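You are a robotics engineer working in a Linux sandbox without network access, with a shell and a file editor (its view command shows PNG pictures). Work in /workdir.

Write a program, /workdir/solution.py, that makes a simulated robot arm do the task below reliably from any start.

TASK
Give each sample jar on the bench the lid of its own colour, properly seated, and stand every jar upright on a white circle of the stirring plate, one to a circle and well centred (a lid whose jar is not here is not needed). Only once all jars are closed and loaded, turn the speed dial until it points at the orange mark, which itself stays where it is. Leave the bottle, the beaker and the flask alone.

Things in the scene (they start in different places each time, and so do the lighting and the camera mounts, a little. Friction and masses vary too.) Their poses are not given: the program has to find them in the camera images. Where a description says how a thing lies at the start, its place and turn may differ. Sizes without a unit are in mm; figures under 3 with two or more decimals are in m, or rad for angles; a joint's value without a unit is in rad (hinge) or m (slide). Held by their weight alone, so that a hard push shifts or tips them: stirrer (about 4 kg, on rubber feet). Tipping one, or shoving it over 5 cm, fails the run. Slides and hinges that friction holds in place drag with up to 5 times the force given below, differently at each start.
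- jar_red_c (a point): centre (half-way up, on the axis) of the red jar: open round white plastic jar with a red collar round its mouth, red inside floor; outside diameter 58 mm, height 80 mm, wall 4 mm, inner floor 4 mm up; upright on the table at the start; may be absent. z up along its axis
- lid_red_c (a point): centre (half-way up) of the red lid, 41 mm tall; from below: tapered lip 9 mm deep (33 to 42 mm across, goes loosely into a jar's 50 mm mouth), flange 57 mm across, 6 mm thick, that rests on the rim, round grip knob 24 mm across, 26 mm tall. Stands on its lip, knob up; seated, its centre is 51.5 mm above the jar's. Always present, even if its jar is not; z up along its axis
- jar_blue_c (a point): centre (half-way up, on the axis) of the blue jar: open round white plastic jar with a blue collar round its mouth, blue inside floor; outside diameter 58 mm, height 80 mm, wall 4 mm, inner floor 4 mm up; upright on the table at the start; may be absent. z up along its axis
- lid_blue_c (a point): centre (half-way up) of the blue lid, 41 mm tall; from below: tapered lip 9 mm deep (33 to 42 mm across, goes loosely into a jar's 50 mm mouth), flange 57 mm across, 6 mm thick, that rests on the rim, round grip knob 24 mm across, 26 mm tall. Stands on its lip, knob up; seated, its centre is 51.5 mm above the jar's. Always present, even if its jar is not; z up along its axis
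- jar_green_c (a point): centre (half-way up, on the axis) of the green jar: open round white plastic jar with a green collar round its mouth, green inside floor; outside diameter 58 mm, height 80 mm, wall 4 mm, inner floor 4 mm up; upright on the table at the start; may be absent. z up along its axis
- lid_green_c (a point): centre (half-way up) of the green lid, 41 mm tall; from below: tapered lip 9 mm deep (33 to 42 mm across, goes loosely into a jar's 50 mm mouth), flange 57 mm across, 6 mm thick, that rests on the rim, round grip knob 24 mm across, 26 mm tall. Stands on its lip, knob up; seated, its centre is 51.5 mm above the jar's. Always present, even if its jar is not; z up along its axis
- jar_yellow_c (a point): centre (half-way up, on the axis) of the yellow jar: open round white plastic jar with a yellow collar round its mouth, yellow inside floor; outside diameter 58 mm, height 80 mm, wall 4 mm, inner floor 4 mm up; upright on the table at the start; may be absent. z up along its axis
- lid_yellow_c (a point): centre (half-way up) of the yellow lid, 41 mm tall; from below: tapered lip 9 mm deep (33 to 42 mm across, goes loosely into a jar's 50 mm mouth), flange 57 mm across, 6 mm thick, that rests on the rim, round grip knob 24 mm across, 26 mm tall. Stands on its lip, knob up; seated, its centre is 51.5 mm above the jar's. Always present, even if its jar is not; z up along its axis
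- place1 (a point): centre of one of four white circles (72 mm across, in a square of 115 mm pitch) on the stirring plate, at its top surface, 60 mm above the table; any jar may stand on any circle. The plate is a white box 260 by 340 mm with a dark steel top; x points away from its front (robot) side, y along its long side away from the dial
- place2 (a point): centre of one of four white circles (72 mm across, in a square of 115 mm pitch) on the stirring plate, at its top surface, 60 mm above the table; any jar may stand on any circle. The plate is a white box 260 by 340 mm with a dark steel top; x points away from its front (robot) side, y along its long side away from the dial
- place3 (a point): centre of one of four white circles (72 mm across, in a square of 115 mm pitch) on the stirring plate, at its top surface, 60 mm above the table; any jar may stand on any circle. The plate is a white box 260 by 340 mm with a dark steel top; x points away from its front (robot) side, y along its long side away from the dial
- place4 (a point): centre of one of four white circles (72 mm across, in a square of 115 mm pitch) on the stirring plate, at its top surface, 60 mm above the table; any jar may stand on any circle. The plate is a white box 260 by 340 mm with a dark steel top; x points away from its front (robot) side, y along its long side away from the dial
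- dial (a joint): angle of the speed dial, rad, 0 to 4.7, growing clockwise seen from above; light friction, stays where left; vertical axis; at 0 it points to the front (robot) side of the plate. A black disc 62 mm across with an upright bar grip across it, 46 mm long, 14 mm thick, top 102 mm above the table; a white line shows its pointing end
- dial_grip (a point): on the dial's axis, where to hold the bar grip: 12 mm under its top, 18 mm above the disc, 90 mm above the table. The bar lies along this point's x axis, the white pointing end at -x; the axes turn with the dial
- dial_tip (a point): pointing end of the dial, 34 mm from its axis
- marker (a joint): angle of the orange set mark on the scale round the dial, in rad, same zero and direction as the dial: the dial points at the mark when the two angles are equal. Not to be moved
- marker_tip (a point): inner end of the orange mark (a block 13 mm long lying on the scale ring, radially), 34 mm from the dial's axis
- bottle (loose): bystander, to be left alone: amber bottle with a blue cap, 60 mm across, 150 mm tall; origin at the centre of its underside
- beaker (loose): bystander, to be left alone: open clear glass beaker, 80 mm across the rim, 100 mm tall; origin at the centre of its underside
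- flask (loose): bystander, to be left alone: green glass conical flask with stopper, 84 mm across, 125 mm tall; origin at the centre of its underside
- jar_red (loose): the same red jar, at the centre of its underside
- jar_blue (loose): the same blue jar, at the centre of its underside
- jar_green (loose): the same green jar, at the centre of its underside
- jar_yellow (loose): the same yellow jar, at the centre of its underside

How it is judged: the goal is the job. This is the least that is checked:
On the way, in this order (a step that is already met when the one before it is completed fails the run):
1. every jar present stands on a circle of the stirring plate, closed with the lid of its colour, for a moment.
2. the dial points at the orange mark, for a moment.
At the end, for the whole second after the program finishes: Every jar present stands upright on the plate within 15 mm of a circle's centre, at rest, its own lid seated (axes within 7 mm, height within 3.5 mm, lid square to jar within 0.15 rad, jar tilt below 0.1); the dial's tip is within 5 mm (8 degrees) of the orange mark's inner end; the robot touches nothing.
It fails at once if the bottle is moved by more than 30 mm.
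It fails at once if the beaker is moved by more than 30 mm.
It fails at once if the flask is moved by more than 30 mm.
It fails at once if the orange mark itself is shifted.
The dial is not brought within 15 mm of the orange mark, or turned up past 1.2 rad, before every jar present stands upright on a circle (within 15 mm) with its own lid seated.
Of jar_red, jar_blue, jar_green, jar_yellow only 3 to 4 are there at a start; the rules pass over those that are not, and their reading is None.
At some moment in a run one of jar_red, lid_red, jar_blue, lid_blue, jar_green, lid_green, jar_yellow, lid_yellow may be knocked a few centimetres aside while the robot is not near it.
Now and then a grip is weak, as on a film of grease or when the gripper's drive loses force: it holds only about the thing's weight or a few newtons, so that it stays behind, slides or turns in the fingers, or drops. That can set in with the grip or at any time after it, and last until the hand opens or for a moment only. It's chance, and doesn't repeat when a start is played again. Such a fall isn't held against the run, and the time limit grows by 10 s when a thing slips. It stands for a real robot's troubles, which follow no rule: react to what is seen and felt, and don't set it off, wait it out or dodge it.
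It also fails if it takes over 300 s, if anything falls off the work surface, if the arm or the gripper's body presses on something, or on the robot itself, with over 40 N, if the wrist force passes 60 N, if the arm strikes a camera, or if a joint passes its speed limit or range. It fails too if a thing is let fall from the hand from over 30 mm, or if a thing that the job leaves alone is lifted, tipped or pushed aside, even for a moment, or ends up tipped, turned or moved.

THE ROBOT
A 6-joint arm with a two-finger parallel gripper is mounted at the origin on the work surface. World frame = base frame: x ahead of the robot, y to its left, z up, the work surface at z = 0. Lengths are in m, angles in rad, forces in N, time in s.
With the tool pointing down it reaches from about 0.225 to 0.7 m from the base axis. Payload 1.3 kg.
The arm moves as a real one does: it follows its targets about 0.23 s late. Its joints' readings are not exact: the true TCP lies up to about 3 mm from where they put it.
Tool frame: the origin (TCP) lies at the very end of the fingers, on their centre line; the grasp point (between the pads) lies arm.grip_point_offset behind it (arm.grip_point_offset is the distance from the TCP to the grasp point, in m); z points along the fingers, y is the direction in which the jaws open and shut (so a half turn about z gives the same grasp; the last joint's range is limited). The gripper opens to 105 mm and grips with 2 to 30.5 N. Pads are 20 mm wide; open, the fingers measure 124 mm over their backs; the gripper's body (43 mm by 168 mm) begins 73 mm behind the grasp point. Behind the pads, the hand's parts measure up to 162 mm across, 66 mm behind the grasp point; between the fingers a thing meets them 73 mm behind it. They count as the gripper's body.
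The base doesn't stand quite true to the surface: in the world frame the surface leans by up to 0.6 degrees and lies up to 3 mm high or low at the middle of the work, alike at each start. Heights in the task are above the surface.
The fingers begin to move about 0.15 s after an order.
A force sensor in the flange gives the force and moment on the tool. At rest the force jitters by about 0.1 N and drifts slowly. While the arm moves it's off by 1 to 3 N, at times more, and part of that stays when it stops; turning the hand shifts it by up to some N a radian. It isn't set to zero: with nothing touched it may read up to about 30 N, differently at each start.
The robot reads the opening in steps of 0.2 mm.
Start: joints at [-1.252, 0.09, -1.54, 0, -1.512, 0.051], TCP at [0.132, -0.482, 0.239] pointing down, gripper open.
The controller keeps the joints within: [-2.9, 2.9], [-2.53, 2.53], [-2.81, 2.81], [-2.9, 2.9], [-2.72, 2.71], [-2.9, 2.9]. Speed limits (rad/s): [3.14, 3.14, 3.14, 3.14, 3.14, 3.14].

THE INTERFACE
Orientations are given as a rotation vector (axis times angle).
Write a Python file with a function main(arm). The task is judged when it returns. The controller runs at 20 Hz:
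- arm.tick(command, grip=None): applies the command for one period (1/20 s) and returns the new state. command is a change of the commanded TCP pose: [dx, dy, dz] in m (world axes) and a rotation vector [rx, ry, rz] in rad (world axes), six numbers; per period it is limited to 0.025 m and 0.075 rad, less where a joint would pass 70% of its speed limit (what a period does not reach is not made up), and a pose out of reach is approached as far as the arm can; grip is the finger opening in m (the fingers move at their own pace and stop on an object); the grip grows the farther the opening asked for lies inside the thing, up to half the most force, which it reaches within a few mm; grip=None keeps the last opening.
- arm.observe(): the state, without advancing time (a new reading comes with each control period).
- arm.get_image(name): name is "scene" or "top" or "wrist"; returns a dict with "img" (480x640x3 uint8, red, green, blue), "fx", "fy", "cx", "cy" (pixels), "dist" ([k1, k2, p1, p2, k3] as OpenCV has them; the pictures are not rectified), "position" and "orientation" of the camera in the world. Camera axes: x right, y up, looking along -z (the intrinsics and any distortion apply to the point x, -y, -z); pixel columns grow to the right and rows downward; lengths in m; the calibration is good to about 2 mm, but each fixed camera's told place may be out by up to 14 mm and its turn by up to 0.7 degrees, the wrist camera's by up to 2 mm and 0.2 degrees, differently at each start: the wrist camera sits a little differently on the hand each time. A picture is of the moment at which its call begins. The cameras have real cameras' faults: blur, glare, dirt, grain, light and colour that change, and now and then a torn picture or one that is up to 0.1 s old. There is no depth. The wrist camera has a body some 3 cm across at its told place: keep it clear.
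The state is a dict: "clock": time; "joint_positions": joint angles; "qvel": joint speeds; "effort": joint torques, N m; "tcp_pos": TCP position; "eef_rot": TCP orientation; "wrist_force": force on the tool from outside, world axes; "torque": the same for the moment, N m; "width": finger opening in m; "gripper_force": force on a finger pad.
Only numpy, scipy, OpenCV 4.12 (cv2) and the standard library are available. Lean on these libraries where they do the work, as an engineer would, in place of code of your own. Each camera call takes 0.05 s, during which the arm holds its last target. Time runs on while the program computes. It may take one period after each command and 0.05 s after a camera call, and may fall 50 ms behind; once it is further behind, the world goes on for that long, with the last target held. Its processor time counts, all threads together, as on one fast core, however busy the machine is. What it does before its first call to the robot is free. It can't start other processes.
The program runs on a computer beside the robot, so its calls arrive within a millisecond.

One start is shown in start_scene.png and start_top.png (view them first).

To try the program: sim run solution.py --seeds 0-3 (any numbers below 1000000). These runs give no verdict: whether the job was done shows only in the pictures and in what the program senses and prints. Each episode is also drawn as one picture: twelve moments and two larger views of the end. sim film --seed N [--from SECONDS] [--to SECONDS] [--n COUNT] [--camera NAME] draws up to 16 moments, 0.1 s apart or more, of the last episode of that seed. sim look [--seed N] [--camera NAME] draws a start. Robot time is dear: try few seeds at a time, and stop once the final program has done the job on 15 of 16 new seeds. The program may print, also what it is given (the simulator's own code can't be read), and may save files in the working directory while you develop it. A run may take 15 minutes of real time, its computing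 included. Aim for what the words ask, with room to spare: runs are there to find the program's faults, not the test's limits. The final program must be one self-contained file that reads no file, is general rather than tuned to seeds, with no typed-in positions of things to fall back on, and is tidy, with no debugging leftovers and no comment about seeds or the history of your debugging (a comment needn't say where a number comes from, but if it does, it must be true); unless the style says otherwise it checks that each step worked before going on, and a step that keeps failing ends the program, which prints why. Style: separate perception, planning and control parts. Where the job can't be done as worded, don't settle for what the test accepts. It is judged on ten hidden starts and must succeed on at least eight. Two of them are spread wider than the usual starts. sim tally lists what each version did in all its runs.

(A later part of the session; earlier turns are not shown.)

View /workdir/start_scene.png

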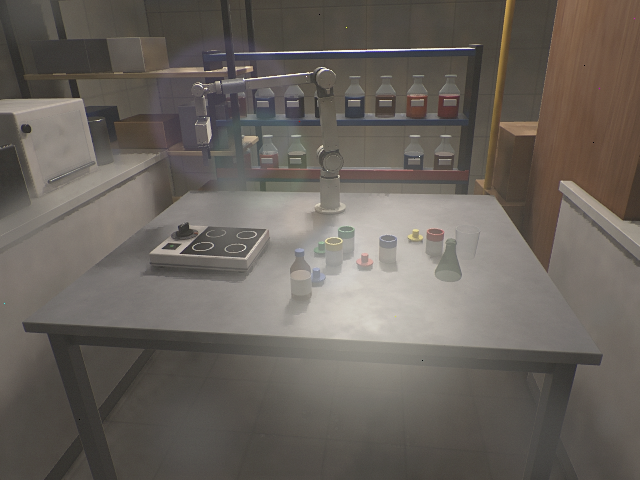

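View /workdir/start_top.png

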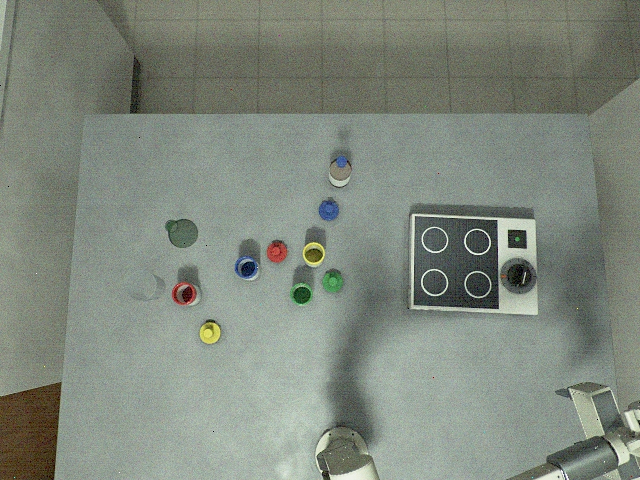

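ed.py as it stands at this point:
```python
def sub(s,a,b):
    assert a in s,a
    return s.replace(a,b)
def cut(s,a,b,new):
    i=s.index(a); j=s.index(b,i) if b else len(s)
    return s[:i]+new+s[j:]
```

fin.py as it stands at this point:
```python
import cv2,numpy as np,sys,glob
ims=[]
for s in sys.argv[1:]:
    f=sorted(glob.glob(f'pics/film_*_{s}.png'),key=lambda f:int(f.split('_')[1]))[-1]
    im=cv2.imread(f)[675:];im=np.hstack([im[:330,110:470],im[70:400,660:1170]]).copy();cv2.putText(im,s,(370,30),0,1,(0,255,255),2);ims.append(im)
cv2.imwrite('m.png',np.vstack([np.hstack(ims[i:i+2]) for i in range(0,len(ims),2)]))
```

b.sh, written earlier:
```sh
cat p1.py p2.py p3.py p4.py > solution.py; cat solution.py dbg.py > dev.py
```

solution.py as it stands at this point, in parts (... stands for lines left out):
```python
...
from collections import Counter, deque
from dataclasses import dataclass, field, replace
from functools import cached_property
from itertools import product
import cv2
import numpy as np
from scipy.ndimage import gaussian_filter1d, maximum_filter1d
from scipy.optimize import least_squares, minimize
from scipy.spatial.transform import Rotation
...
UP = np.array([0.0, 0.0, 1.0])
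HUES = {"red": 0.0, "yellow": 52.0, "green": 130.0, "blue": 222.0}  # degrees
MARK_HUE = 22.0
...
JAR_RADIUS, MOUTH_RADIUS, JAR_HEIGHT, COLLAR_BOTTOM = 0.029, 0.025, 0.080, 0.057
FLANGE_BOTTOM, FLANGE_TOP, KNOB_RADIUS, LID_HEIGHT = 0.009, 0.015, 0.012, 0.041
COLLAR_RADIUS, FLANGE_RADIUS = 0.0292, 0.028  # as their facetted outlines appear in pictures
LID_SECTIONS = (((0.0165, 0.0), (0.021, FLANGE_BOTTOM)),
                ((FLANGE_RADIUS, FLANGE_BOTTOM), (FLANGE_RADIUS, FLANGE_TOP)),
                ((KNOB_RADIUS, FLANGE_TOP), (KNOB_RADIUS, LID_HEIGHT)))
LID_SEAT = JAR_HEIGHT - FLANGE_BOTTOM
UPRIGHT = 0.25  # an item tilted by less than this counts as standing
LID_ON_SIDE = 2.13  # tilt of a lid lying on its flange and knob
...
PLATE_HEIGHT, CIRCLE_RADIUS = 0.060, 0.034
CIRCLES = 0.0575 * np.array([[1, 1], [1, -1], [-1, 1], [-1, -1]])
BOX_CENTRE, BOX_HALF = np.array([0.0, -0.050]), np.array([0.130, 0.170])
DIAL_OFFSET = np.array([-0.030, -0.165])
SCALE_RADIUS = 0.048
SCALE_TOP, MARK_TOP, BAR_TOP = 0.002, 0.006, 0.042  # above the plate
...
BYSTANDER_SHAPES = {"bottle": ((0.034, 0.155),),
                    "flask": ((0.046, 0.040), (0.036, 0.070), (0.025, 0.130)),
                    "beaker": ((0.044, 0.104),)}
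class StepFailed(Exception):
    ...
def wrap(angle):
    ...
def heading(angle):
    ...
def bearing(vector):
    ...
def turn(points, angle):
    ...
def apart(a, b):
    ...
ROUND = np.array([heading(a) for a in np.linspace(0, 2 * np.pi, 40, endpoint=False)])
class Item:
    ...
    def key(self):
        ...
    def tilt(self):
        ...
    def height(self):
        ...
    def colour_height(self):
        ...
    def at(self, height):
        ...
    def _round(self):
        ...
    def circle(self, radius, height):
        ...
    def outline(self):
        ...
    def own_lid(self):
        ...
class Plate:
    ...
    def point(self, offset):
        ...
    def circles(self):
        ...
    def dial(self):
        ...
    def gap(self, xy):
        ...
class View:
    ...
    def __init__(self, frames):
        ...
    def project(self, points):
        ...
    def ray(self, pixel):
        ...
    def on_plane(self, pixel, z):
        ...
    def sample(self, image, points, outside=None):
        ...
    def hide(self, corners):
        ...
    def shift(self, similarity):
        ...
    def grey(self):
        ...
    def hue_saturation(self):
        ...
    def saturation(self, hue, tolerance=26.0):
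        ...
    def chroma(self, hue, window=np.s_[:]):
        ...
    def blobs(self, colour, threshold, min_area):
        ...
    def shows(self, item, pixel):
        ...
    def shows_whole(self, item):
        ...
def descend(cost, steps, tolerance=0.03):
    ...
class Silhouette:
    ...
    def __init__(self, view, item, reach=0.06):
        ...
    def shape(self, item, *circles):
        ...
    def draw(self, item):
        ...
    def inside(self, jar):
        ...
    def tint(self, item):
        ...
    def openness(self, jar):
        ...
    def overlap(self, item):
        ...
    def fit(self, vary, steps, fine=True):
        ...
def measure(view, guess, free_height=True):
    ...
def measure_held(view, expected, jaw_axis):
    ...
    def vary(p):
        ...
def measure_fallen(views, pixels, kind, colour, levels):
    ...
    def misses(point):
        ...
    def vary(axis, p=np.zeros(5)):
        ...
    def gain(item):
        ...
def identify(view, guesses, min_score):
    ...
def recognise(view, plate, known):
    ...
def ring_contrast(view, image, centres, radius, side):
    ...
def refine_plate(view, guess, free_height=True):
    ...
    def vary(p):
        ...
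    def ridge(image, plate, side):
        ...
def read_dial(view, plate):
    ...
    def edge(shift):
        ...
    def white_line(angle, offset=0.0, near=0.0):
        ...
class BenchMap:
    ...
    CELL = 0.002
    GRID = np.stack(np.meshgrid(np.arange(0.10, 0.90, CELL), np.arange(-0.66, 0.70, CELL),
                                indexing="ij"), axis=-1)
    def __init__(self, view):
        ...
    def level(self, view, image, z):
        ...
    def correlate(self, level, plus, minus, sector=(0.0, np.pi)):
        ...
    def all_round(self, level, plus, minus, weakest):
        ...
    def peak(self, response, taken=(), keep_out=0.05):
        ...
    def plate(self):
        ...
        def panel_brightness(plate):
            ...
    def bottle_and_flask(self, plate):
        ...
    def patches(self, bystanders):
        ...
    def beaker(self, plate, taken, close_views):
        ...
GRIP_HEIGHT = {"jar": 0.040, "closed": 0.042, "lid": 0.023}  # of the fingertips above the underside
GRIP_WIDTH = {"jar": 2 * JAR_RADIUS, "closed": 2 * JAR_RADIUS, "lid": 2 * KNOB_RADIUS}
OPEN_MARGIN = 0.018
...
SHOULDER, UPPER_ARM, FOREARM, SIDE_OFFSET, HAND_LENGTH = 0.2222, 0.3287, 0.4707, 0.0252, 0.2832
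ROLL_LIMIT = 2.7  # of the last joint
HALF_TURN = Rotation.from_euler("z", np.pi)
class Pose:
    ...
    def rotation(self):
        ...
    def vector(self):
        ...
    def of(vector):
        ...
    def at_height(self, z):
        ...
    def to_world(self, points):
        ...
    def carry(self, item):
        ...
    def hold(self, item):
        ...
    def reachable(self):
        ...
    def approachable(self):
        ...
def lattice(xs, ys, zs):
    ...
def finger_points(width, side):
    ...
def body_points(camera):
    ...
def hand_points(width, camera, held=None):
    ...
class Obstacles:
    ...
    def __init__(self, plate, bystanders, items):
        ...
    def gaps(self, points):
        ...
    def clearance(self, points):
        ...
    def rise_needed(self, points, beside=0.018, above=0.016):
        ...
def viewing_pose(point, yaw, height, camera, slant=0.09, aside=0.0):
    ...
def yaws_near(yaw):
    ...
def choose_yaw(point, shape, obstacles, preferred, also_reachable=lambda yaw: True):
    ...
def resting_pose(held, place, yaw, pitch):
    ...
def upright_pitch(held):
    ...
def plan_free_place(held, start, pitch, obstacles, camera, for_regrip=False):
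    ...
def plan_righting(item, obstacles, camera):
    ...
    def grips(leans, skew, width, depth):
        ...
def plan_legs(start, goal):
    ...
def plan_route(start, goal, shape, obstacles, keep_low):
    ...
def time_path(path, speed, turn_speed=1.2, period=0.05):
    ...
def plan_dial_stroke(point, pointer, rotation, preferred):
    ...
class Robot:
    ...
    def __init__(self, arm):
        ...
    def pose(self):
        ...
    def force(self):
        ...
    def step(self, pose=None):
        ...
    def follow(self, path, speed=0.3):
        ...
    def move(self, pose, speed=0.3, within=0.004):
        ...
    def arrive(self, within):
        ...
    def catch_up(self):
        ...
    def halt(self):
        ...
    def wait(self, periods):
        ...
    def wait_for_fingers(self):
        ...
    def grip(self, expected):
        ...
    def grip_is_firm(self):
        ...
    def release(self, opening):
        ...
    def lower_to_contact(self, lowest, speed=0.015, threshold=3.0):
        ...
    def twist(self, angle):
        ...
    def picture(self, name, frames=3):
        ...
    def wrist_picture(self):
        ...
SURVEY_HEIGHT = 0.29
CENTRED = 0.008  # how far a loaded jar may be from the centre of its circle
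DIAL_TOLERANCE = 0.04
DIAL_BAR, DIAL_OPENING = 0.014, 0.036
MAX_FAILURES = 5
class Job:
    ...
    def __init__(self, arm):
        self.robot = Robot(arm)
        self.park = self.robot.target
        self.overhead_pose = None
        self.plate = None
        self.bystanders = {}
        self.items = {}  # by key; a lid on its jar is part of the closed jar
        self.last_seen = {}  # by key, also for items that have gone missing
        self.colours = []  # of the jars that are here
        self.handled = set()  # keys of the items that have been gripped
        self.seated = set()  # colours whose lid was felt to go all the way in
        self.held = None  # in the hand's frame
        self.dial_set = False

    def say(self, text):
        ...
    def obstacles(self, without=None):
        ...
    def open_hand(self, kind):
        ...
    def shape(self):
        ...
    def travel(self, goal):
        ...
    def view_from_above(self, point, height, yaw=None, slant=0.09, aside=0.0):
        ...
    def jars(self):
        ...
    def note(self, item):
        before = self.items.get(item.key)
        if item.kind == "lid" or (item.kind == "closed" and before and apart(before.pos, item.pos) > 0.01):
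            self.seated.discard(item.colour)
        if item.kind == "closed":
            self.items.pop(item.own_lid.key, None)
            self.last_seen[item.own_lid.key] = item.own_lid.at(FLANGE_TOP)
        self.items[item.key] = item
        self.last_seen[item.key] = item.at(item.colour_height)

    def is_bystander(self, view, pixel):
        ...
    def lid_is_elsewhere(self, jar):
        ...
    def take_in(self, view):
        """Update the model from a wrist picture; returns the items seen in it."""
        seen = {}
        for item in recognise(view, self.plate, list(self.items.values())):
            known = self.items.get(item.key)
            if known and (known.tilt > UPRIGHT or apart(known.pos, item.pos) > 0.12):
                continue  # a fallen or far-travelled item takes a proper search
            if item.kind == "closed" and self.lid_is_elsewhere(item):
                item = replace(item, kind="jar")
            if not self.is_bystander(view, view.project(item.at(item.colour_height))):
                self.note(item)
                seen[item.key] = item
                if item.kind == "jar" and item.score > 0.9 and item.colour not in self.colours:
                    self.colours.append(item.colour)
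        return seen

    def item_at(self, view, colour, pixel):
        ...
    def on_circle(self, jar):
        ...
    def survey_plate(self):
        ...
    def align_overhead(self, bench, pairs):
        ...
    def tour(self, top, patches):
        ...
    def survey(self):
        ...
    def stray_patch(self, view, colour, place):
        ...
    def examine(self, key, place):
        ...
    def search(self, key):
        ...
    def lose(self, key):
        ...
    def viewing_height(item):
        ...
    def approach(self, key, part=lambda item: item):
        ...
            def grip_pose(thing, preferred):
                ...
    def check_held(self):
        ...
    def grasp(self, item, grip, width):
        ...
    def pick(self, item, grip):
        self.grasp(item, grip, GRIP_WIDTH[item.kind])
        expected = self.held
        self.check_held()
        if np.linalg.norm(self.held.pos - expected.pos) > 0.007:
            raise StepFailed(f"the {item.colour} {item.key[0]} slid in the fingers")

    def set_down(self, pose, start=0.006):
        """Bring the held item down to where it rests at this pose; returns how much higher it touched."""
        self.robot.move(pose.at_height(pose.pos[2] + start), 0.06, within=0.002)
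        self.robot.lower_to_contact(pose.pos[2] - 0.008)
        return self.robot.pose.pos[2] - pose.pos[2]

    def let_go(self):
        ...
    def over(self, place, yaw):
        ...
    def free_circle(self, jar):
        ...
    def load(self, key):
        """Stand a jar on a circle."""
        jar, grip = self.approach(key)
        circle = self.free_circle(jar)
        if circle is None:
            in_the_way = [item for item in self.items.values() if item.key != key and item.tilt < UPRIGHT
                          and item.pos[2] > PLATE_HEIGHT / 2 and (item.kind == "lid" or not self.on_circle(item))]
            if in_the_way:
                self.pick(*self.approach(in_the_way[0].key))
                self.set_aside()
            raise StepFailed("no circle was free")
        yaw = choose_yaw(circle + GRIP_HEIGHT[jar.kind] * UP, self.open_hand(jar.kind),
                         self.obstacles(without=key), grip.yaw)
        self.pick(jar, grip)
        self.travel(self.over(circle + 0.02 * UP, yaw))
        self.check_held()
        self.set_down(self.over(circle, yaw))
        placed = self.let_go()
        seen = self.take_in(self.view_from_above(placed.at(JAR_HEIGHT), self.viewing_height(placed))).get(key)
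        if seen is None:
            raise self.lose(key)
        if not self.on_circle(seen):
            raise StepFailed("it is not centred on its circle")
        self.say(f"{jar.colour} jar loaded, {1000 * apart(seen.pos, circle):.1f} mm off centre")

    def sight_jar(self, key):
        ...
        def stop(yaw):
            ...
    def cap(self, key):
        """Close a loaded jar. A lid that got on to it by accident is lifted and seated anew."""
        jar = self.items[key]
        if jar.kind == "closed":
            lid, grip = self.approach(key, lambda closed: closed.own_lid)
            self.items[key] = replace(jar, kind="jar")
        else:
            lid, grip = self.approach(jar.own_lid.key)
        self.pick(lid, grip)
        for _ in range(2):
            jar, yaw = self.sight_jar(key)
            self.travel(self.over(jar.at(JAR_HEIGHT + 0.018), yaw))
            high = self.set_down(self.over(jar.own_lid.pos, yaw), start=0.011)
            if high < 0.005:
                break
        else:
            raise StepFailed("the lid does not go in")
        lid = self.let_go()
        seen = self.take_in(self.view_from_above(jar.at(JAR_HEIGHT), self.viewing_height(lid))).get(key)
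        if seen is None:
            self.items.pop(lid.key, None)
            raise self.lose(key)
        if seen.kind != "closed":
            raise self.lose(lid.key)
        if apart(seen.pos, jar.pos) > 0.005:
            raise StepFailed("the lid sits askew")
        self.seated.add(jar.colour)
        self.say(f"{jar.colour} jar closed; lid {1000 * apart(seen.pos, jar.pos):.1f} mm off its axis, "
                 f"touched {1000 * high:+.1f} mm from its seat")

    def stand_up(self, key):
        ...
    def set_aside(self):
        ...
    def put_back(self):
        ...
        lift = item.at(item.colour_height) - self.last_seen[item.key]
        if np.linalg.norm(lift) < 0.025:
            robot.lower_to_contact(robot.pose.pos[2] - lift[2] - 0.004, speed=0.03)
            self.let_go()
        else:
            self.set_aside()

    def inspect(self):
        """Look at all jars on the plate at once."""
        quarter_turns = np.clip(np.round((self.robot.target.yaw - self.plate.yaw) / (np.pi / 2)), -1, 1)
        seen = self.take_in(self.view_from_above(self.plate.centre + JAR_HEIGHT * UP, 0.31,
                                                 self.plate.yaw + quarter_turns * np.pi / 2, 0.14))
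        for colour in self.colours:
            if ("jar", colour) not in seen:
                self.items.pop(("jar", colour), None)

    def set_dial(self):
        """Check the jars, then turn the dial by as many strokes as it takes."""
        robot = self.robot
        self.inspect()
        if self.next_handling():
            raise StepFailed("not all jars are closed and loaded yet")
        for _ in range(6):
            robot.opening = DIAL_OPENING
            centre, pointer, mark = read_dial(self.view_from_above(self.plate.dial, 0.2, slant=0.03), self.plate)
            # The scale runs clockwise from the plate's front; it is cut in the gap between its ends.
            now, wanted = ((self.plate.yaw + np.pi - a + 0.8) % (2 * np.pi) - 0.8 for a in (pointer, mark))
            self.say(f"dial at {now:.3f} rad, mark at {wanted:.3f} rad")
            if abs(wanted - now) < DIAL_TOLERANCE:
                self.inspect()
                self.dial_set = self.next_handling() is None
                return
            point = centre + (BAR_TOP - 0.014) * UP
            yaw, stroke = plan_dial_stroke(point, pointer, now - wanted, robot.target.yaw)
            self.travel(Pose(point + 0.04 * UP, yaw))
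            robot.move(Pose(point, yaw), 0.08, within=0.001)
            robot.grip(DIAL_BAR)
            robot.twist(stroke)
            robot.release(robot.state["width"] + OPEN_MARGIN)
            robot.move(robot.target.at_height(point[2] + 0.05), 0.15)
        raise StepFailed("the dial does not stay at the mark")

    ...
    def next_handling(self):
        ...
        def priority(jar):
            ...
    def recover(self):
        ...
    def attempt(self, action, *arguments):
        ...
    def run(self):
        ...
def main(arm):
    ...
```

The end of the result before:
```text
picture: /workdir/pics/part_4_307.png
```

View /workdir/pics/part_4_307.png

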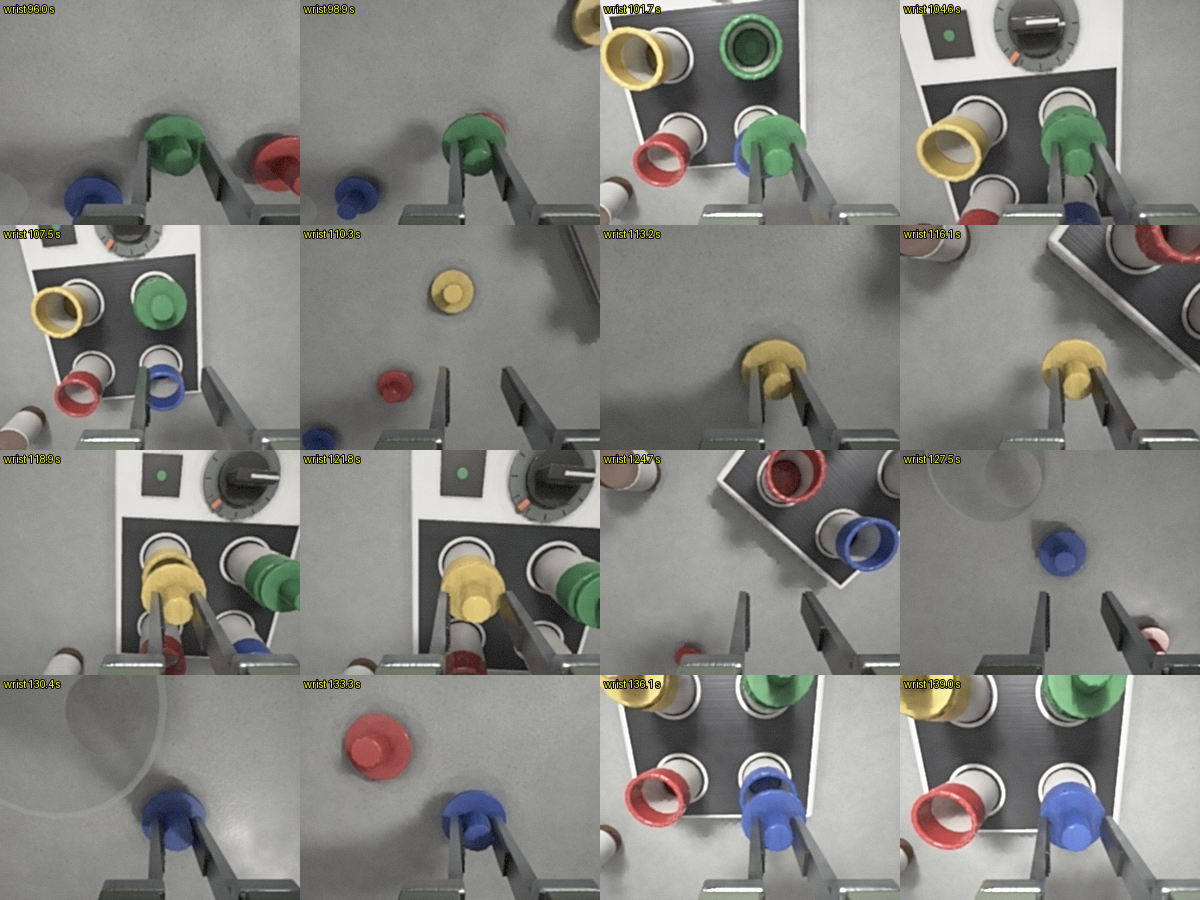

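```bash
cd /workdir; sim film --seed 302 --from 108 --to 131 --n 16 --camera wrist
```

View /workdir/pics/part_5_302.png

```text
picture: /workdir/pics/part_5_302.png
```

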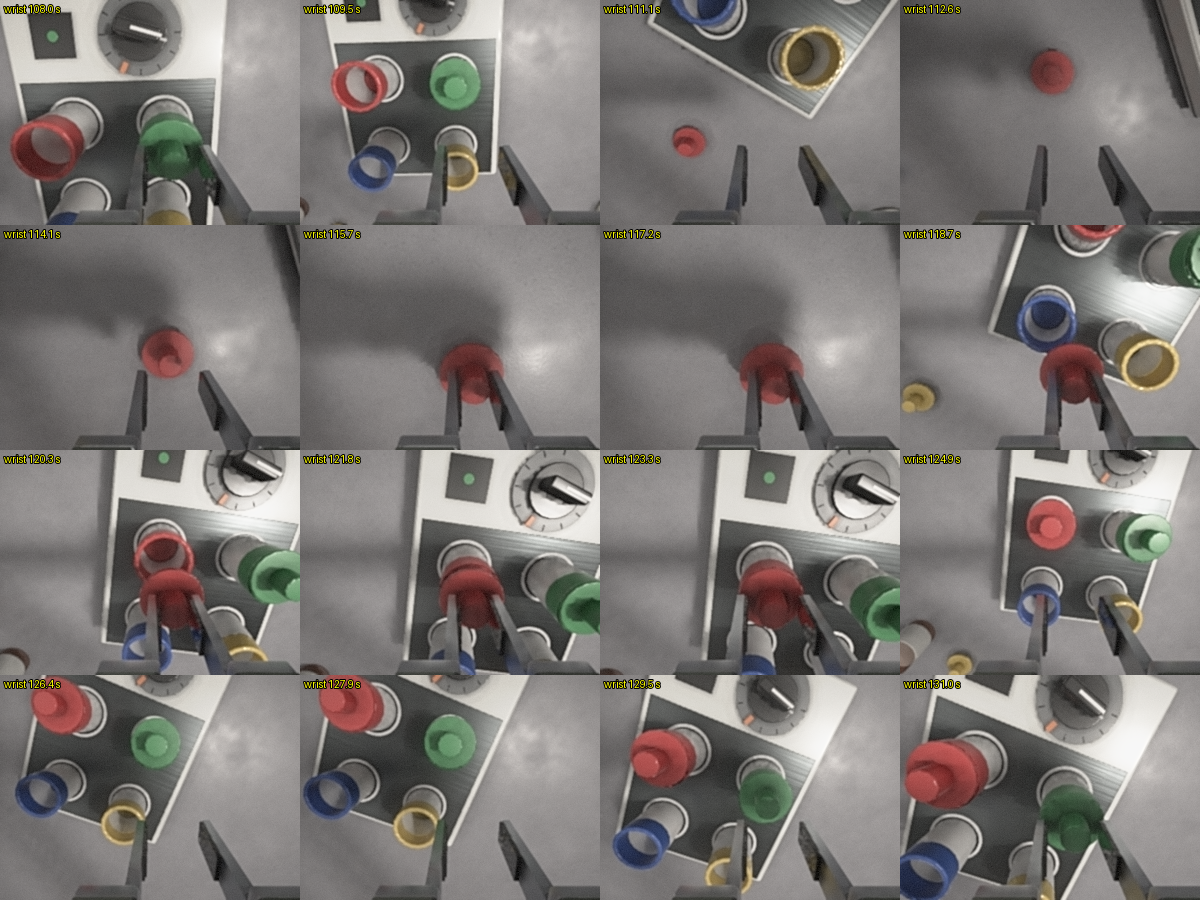

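```bash
cd /workdir; python3 - <<'E'
from ed import *
s=open('p4.py').read()
s=sub(s,"self.robot.lower_to_contact(pose.pos[2] - 0.008)","self.robot.lower_to_contact(pose.pos[2] - beyond)")
s=sub(s,"def set_down(self, pose, start=0.006):","def set_down(self, pose, start=0.006, beyond=0.008):")
s=sub(s,"            high = self.set_down(self.over(jar.own_lid.pos, yaw), start=0.011)",
"            # A slippery knob rides up unfelt; the fingertips must stop short of the flange.\n            high = self.set_down(self.over(jar.own_lid.pos, yaw), start=0.011, beyond=0.004)")
s=sub(s,"apart(seen.pos, jar.pos) > 0.005:","apart(seen.pos, jar.pos) > 0.0035:")
s=sub(s,'''        if item.kind == "lid" or (item.kind == "closed" and before and apart(before.pos, item.pos) > 0.01):
''','''        jolted = before and apart(before.pos, item.pos) > 0.01 and item.score > 0.9
        if item.kind == "lid" or (item.kind == "closed" and jolted):
''')
s=cut(s,"            if item.kind == \"closed\" and self.lid_is_elsewhere","                self.note(item)\n                seen",'''            if item.kind == "closed" and self.lid_is_elsewhere(item):
                item = replace(item, kind="jar")
            pixel = view.project(item.at(item.colour_height))
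            jar = self.items.get(("jar", item.colour))
            if item.kind == "lid" and jar and jar.kind == "closed" and view.shows(jar, pixel):
                continue  # the top of the closed jar, in glare
            if not self.is_bystander(view, pixel):
''')
s=cut(s,"    def inspect(","    def set_dial",'''    def inspect(self):
        """Look at all jars on the plate at once, and closely at any that does not look finished."""
        quarter_turns = np.clip(np.round((self.robot.target.yaw - self.plate.yaw) / (np.pi / 2)), -1, 1)
        seen = self.take_in(self.view_from_above(self.plate.centre + JAR_HEIGHT * UP, 0.31,
                                                 self.plate.yaw + quarter_turns * np.pi / 2, 0.14))
        for jar in self.jars:
            if not (jar.key in seen and jar.kind == "closed" and self.on_circle(jar)):
                if jar.key not in self.take_in(self.view_from_above(jar.at(JAR_HEIGHT), 0.24)):
                    self.items.pop(jar.key)

    def look_at_dial(self):
        """Read the dial from straight above or, if glare spoils that, from one side or the other."""
        for aside in (0.0, 0.06, -0.06):
            view = self.view_from_above(self.plate.dial, 0.2, slant=0.03, aside=aside)
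            try:
                return read_dial(view, self.plate)
            except StepFailed as error:
                reason = error
        raise reason

''')
s=sub(s,"read_dial(self.view_from_above(self.plate.dial, 0.2, slant=0.03), self.plate)","self.look_at_dial()")
s=sub(s,"colours whose lid was felt to go all the way in","colours whose lid was set into its jar and seen to sit true")
open('p4.py','w').write(s)
E
sh b.sh; python3 -m pyflakes solution.py; awk 'length>120' solution.py; md5sum solution.py; sim run solution.py --seeds 400-407 > runC.txt; grep -vE 'loaded, [012]\.|closed; lid [012]\.. mm off its axis, touched [+-][0123]\.|printed|drawn' runC.txt | cut -c1-150; grep -cE 'jar loaded' runC.txt; grep -c 'jar closed' runC.txt;  python3 fin.py 400 401 402 403 404 405 406 407
```

View /workdir/m.png

```text
25cc283e9ab09ab79da54858f1e0be9e  solution.py
seed 400: ran (154.95 s, 0.65 s of it while the program computed)
  peaks (forces smoothed over 0.04 s; joint_speed as a share of its limit): {'wrist_N': 6.68, 'joint_speed': 0.51}
      19.6 s  jars found: yellow, blue, green
      26.6 s  load yellow jar: the yellow jar slid in the fingers
      66.2 s  load green jar: the grip is weak
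     139.6 s  dial at 0.114 rad, mark at 1.606 rad
     149.6 s  dial at 1.608 rad, mark at 1.608 rad
     153.5 s  done: all jars are closed and loaded, and the dial is at the mark
seed 401: ran (139.95 s, 0.65 s of it while the program computed)
  peaks (forces smoothed over 0.04 s; joint_speed as a share of its limit): {'wrist_N': 9.15, 'joint_speed': 0.5}
      18.1 s  jars found: red, yellow, blue
     125.8 s  dial at 0.025 rad, mark at 2.516 rad
     136.7 s  dial at 2.518 rad, mark at 2.521 rad
     138.5 s  done: all jars are closed and loaded, and the dial is at the mark
seed 402: ran (168.47 s, 0.62 s of it while the program computed)
  peaks (forces smoothed over 0.04 s; joint_speed as a share of its limit): {'wrist_N': 9.76, 'joint_speed': 0.61}
      18.1 s  jars found: yellow, red, green, blue
     116.6 s  cap yellow jar: the grip is weak
     154.7 s  dial at 0.286 rad, mark at 2.718 rad
     164.9 s  dial at 2.708 rad, mark at 2.729 rad
     167.0 s  done: all jars are closed and loaded, and the dial is at the mark
seed 403: ran (148.87 s, 0.62 s of it while the program computed)
  peaks (forces smoothed over 0.04 s; joint_speed as a share of its limit): {'wrist_N': 7.56, 'joint_speed': 0.54}
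      17.9 s  jars found: green, red, blue
      25.6 s  load green jar: the grip is weak
     136.6 s  dial at 0.276 rad, mark at 1.585 rad
     145.7 s  dial at 1.585 rad, mark at 1.587 rad
     147.4 s  done: all jars are closed and loaded, and the dial is at the mark
seed 404: ran (189.58 s, 0.58 s of it while the program computed)
  peaks (forces smoothed over 0.04 s; joint_speed as a share of its limit): {'wrist_N': 8.69, 'joint_speed': 0.47}
      18.1 s  jars found: blue, red, yellow, green
     114.0 s  cap red jar: the grip is weak
     155.5 s  cap green jar: the grip is weak
     177.5 s  dial at 0.069 rad, mark at 1.509 rad
     186.5 s  dial at 1.481 rad, mark at 1.509 rad
     188.1 s  done: all jars are closed and loaded, and the dial is at the mark
seed 405: ran (169.84 s, 0.59 s of it while the program computed)
  peaks (forces smoothed over 0.04 s; joint_speed as a share of its limit): {'wrist_N': 11.37, 'joint_speed': 0.51}
      17.3 s  jars found: red, green, yellow, blue
      52.9 s  load green jar: the grip is weak
     155.0 s  dial at 0.105 rad, mark at 2.986 rad
     166.1 s  dial at 2.985 rad, mark at 2.986 rad
     168.4 s  done: all jars are closed and loaded, and the dial is at the mark
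seed 406: ran (160.05 s, 0.55 s of it while the program computed)
  peaks (forces smoothed over 0.04 s; joint_speed as a share of its limit): {'wrist_N': 12.49, 'joint_speed': 0.51}
      16.0 s  jars found: green, red, yellow
      41.2 s  load red jar: the grip is weak
     122.1 s  cap red jar: the grip is weak
     144.8 s  dial at -0.000 rad, mark at 3.073 rad
     156.2 s  dial at 3.070 rad, mark at 3.086 rad
     158.6 s  done: all jars are closed and loaded, and the dial is at the mark
seed 407: ran (167.13 s, 0.58 s of it while the program computed)
  peaks (forces smoothed over 0.04 s; joint_speed as a share of its limit): {'wrist_N': 12.41, 'joint_speed': 0.48}
      16.9 s  jars found: yellow, green, red
      70.8 s  cap green jar: the green jar has been moved
     128.3 s  cap red jar: the grip is weak
     152.0 s  dial at 0.131 rad, mark at 3.062 rad
     163.3 s  dial at 3.032 rad, mark at 3.066 rad
     165.7 s  done: all jars are closed and loaded, and the dial is at the mark
8 run
29
27
```

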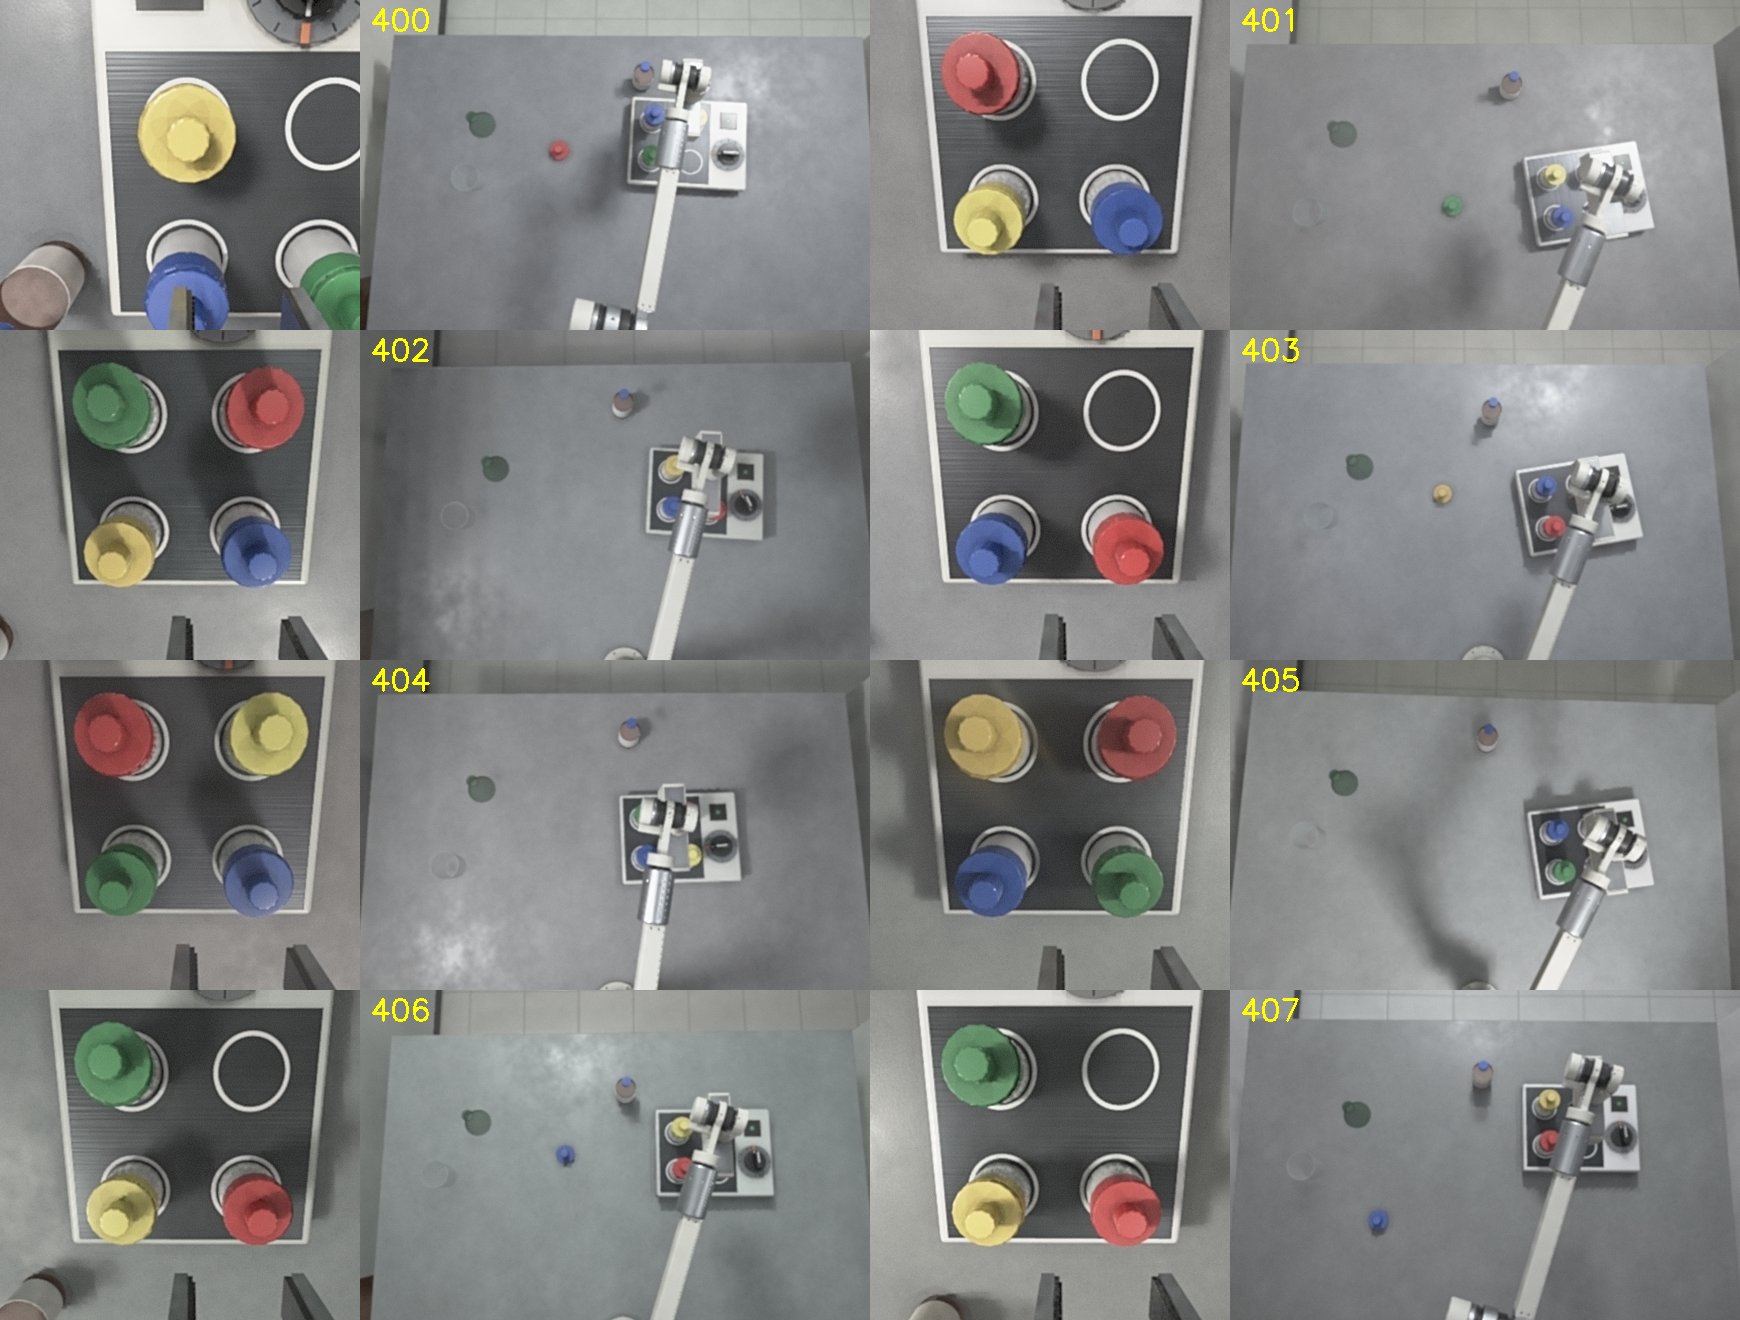

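```bash
cd /workdir; md5sum solution.py; sim run solution.py --seeds 408-415 > runD.txt; grep -vE 'loaded, [012]\.|closed; lid [012]\.. mm off its axis, touched [+-][0123]\.|printed|drawn' runD.txt | cut -c1-150; python3 fin.py 408 409 410 411 412 413 414 415
```

View /workdir/m.png

```text
25cc283e9ab09ab79da54858f1e0be9e  solution.py
seed 408: ran (170.86 s, 0.71 s of it while the program computed)
  peaks (forces smoothed over 0.04 s; joint_speed as a share of its limit): {'wrist_N': 11.6, 'joint_speed': 0.5}
      18.3 s  jars found: yellow, green, red, blue
      88.5 s  cap yellow jar: the grip is weak
     157.4 s  dial at 0.222 rad, mark at 1.945 rad
     167.7 s  dial at 1.914 rad, mark at 1.953 rad
     169.4 s  done: all jars are closed and loaded, and the dial is at the mark
seed 409: ran (160.87 s, 0.62 s of it while the program computed)
  peaks (forces smoothed over 0.04 s; joint_speed as a share of its limit): {'wrist_N': 10.32, 'joint_speed': 0.46}
      16.8 s  jars found: blue, green, yellow, red
     147.3 s  dial at 0.080 rad, mark at 2.635 rad
     157.5 s  dial at 2.631 rad, mark at 2.642 rad
     159.4 s  done: all jars are closed and loaded, and the dial is at the mark
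seed 410: ran (164.43 s, 0.68 s of it while the program computed)
  peaks (forces smoothed over 0.04 s; joint_speed as a share of its limit): {'wrist_N': 7.53, 'joint_speed': 0.46}
      18.8 s  jars found: green, yellow, blue, red
     150.4 s  dial at 0.132 rad, mark at 2.727 rad
     160.9 s  dial at 2.722 rad, mark at 2.724 rad
     163.0 s  done: all jars are closed and loaded, and the dial is at the mark
seed 411: ran (144.48 s, 0.63 s of it while the program computed)
  peaks (forces smoothed over 0.04 s; joint_speed as a share of its limit): {'wrist_N': 9.29, 'joint_speed': 0.51}
      20.5 s  jars found: red, blue, yellow
      34.2 s  load red jar: it is not centred on its circle
     131.7 s  dial at 0.418 rad, mark at 2.179 rad
     141.3 s  dial at 2.181 rad, mark at 2.185 rad
     143.0 s  done: all jars are closed and loaded, and the dial is at the mark
seed 412: ran (141.04 s, 0.59 s of it while the program computed)
  peaks (forces smoothed over 0.04 s; joint_speed as a share of its limit): {'wrist_N': 6.29, 'joint_speed': 0.47}
      20.4 s  jars found: yellow, green, blue
     118.7 s  dial at 0.229 rad, mark at 3.164 rad
     129.3 s  dial at 3.026 rad, mark at 3.168 rad
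     137.9 s  dial at 3.168 rad, mark at 3.173 rad
     139.6 s  done: all jars are closed and loaded, and the dial is at the mark
seed 413: ran (133.6 s, 0.65 s of it while the program computed)
  peaks (forces smoothed over 0.04 s; joint_speed as a share of its limit): {'wrist_N': 11.13, 'joint_speed': 0.57}
      16.7 s  jars found: red, yellow, blue
      52.9 s  load blue jar: the grip is weak
     120.5 s  dial at 0.306 rad, mark at 2.318 rad
     130.3 s  dial at 2.321 rad, mark at 2.320 rad
     132.2 s  done: all jars are closed and loaded, and the dial is at the mark
seed 414: ran (203.61 s, 0.56 s of it while the program computed)
  peaks (forces smoothed over 0.04 s; joint_speed as a share of its limit): {'wrist_N': 7.35, 'joint_speed': 0.53}
      17.5 s  jars found: blue, yellow, red, green
      25.2 s  load blue jar: the grip is weak
     189.4 s  dial at 0.069 rad, mark at 2.816 rad
     200.0 s  dial at 2.819 rad, mark at 2.813 rad
     202.2 s  done: all jars are closed and loaded, and the dial is at the mark
seed 415: ran (127.92 s, 0.57 s of it while the program computed)
  peaks (forces smoothed over 0.04 s; joint_speed as a share of its limit): {'wrist_N': 7.3, 'joint_speed': 0.5}
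      15.8 s  jars found: green, yellow, blue
     114.8 s  dial at 0.322 rad, mark at 2.542 rad
     124.5 s  dial at 2.545 rad, mark at 2.546 rad
     126.5 s  done: all jars are closed and loaded, and the dial is at the mark
8 run
```

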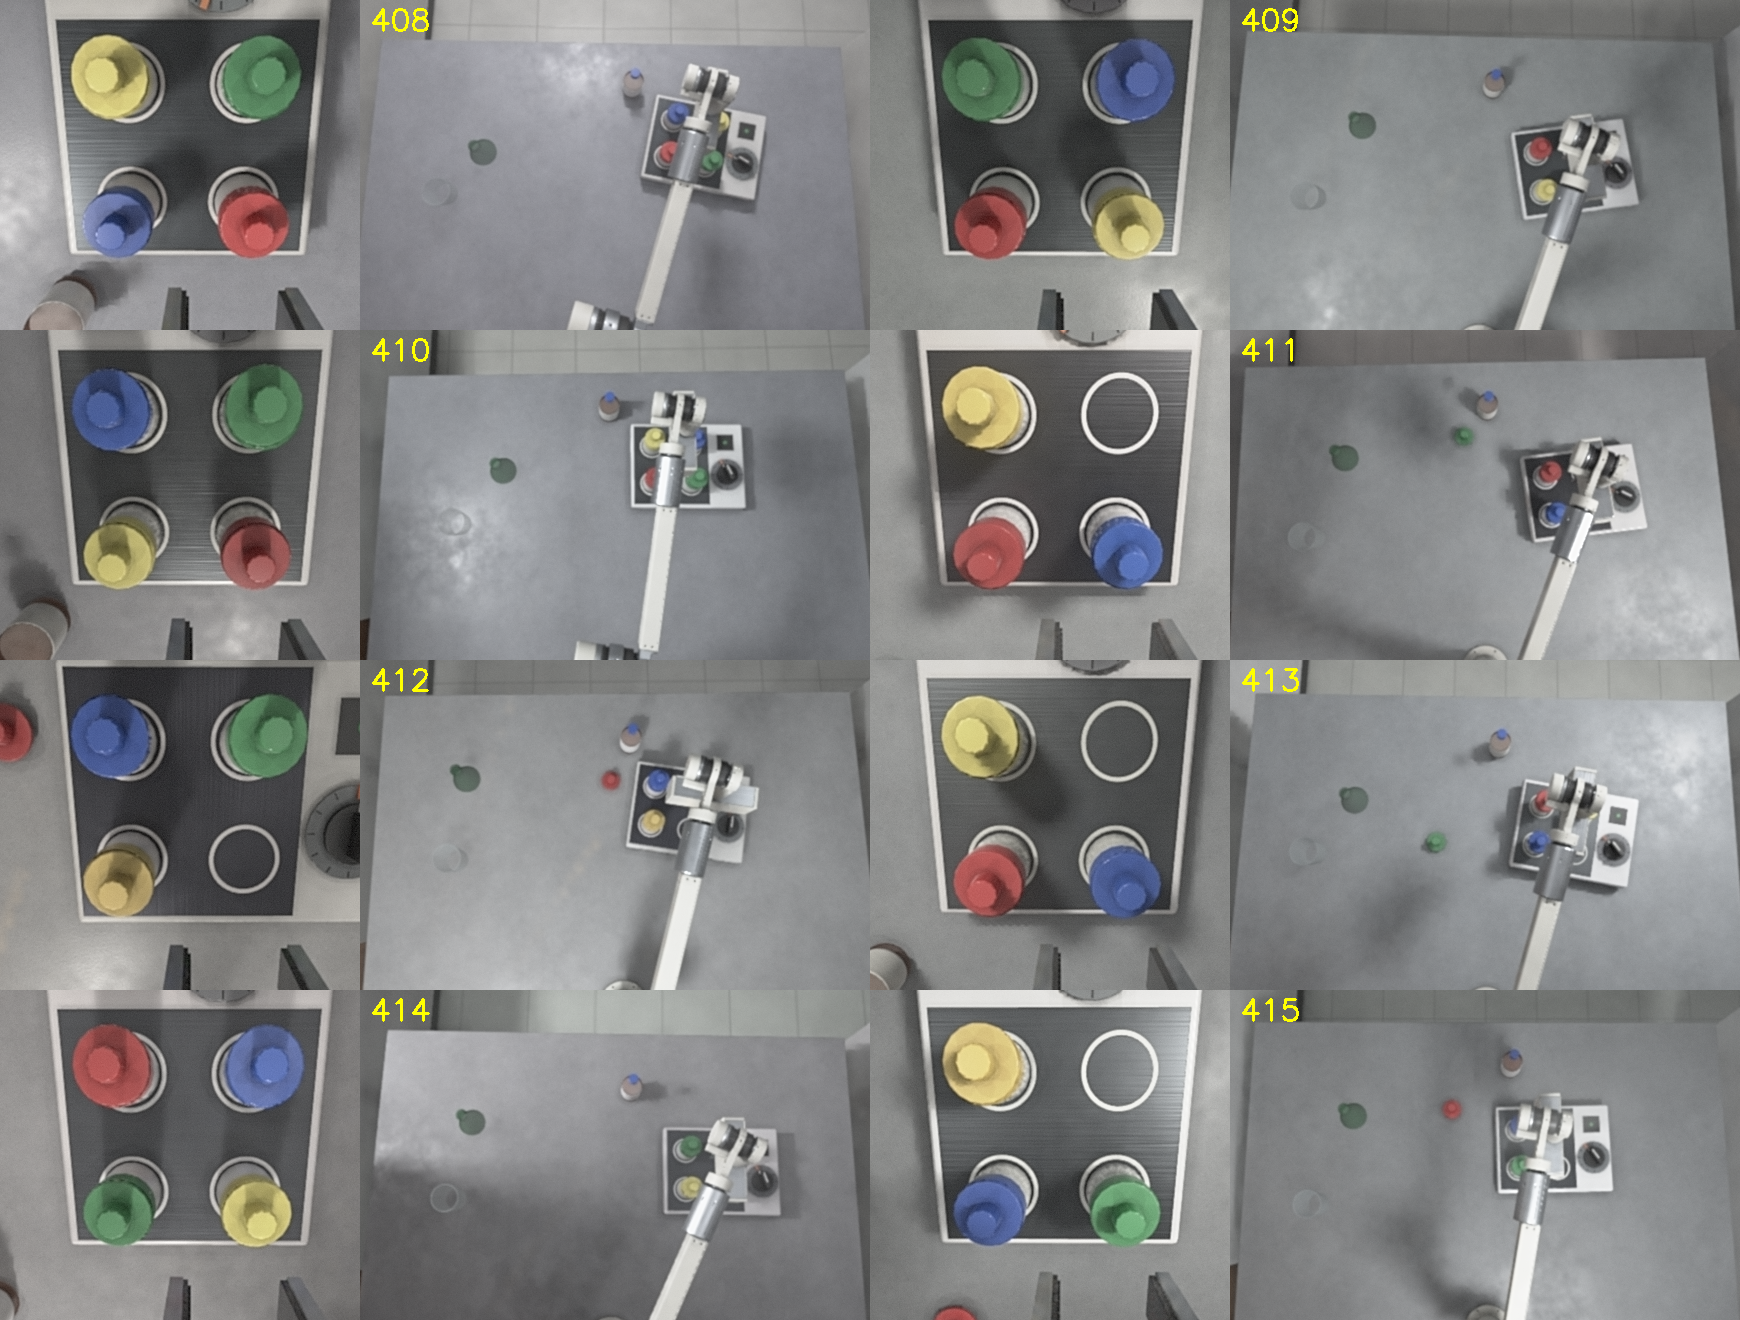

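```bash
cd /workdir; cat runC.txt runD.txt > all.txt; python3 - <<'E'
import re
t=open('all.txt').read()
f=lambda p:[float(x) for x in re.findall(p,t)]
for n,p in dict(time=r'ran \(([\d.]+)',wrist=r"wrist_N': ([\d.]+)",centre=r'([\d.]+) mm off centre',axis=r'lid ([\d.]+) mm off').items(): print(n,min(f(p)),max(f(p)))
print('weak',t.count('grip is weak'),'slid',t.count('slid in'),'slipped',t.count('slipped'))
for b in re.split(r'\nseed (?=\d+: )','\n'+t)[1:]:
    n=len(re.search('found: (.*)',b)[1].split(','));d=re.findall(r'dial at (\S+) rad, mark at (\S+)',b)[-1]
    print(b[:3],n,b.count('jar loaded'),b.count('jar closed'),round(abs(float(d[0])-float(d[1]))*57.3,1))
E
sim tally | tail -25; sim film --seed 411 --from 25 --to 35 --n 16 --camera wrist; grep -niE 'seed|debug|open\(' solution.py; md5sum solution.py
```

View /workdir/pics/part_6_411.png

```text
time 127.92 203.61
wrist 6.29 12.49
centre 0.0 2.2
axis 0.4 2.2
weak 12 slid 1 slipped 0
400 3 3 3 0.0
401 3 3 3 0.2
402 4 4 4 1.2
403 3 3 3 0.1
404 4 5 4 1.6
405 4 4 4 0.1
406 3 3 3 0.9
407 3 4 3 1.9
408 4 4 4 2.2
409 4 4 4 0.6
410 4 4 4 0.1
411 3 3 3 0.2
412 3 3 3 0.3
413 3 3 3 0.1
414 4 5 4 0.3
415 3 3 3 0.1
versions 1-3: 3 runs
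version 4, dev.py: 1 runs, on seeds 1; peak wrist force 8 N, highest fall 0 mm, largest shift of a thing to be left alone 0 mm
version 5, dev.py: 3 runs, on seeds 11,16,20; peak wrist force 14 N, highest fall 0 mm, largest shift of a thing to be left alone 0 mm
version 6, dev2.py: 1 runs, on seeds 13; peak wrist force 8 N, highest fall 4 mm, largest shift of a thing to be left alone 0 mm
version 7, dev2.py: 1 runs, on seeds 21; peak wrist force 6 N, highest fall 65 mm, largest shift of a thing to be left alone 0 mm
version 8, dev2.py: 1 runs, on seeds 12; peak wrist force 12 N, highest fall 59 mm, largest shift of a thing to be left alone 0 mm
version 9, dev2.py: 1 runs, on seeds 14; peak wrist force 13 N, highest fall 27 mm, largest shift of a thing to be left alone 0 mm
version 10, dev.py: 4 runs, on seeds 100-103; peak wrist force 8 N, highest fall 0 mm, largest shift of a thing to be left alone 0 mm
version 11, solution.py: 8 runs, on seeds 200-207; peak wrist force 14 N, highest fall 1 mm, largest shift of a thing to be left alone 0 mm
version 12, dev2.py: 1 runs, on seeds 202; peak wrist force 5 N, highest fall 1 mm, largest shift of a thing to be left alone 0 mm
version 13, solution.py: 1 runs, on seeds 202; peak wrist force 8 N, highest fall 0 mm, largest shift of a thing to be left alone 0 mm
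version 14, solution.py: 8 runs, on seeds 300-307; peak wrist force 9 N, highest fall 1 mm, largest shift of a thing to be left alone 0 mm
version 15, solution.py as it stands: 16 runs, on seeds 400-415; peak wrist force 12 N, highest fall 2 mm, largest shift of a thing to be left alone 0 mm
picture: /workdir/pics/part_6_411.png
25cc283e9ab09ab79da54858f1e0be9e  solution.py
```

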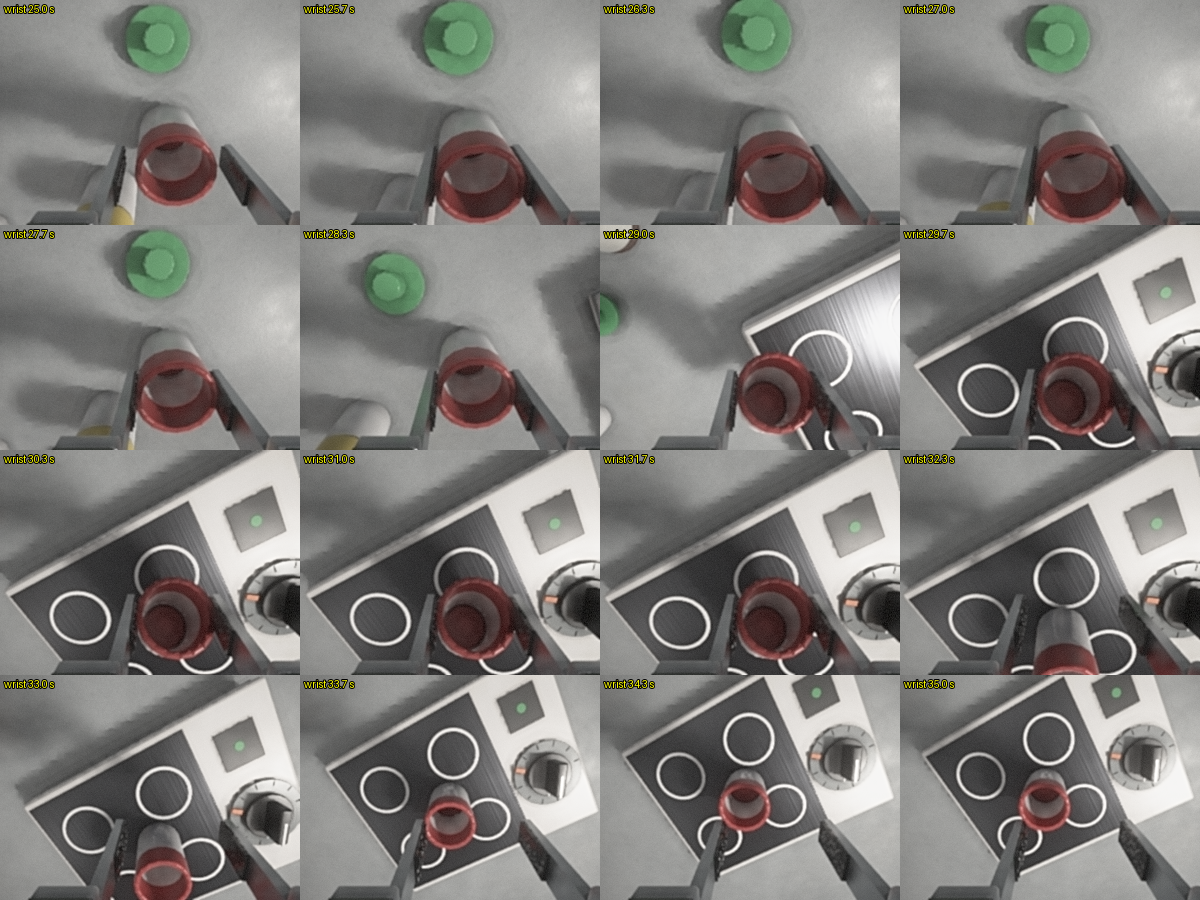

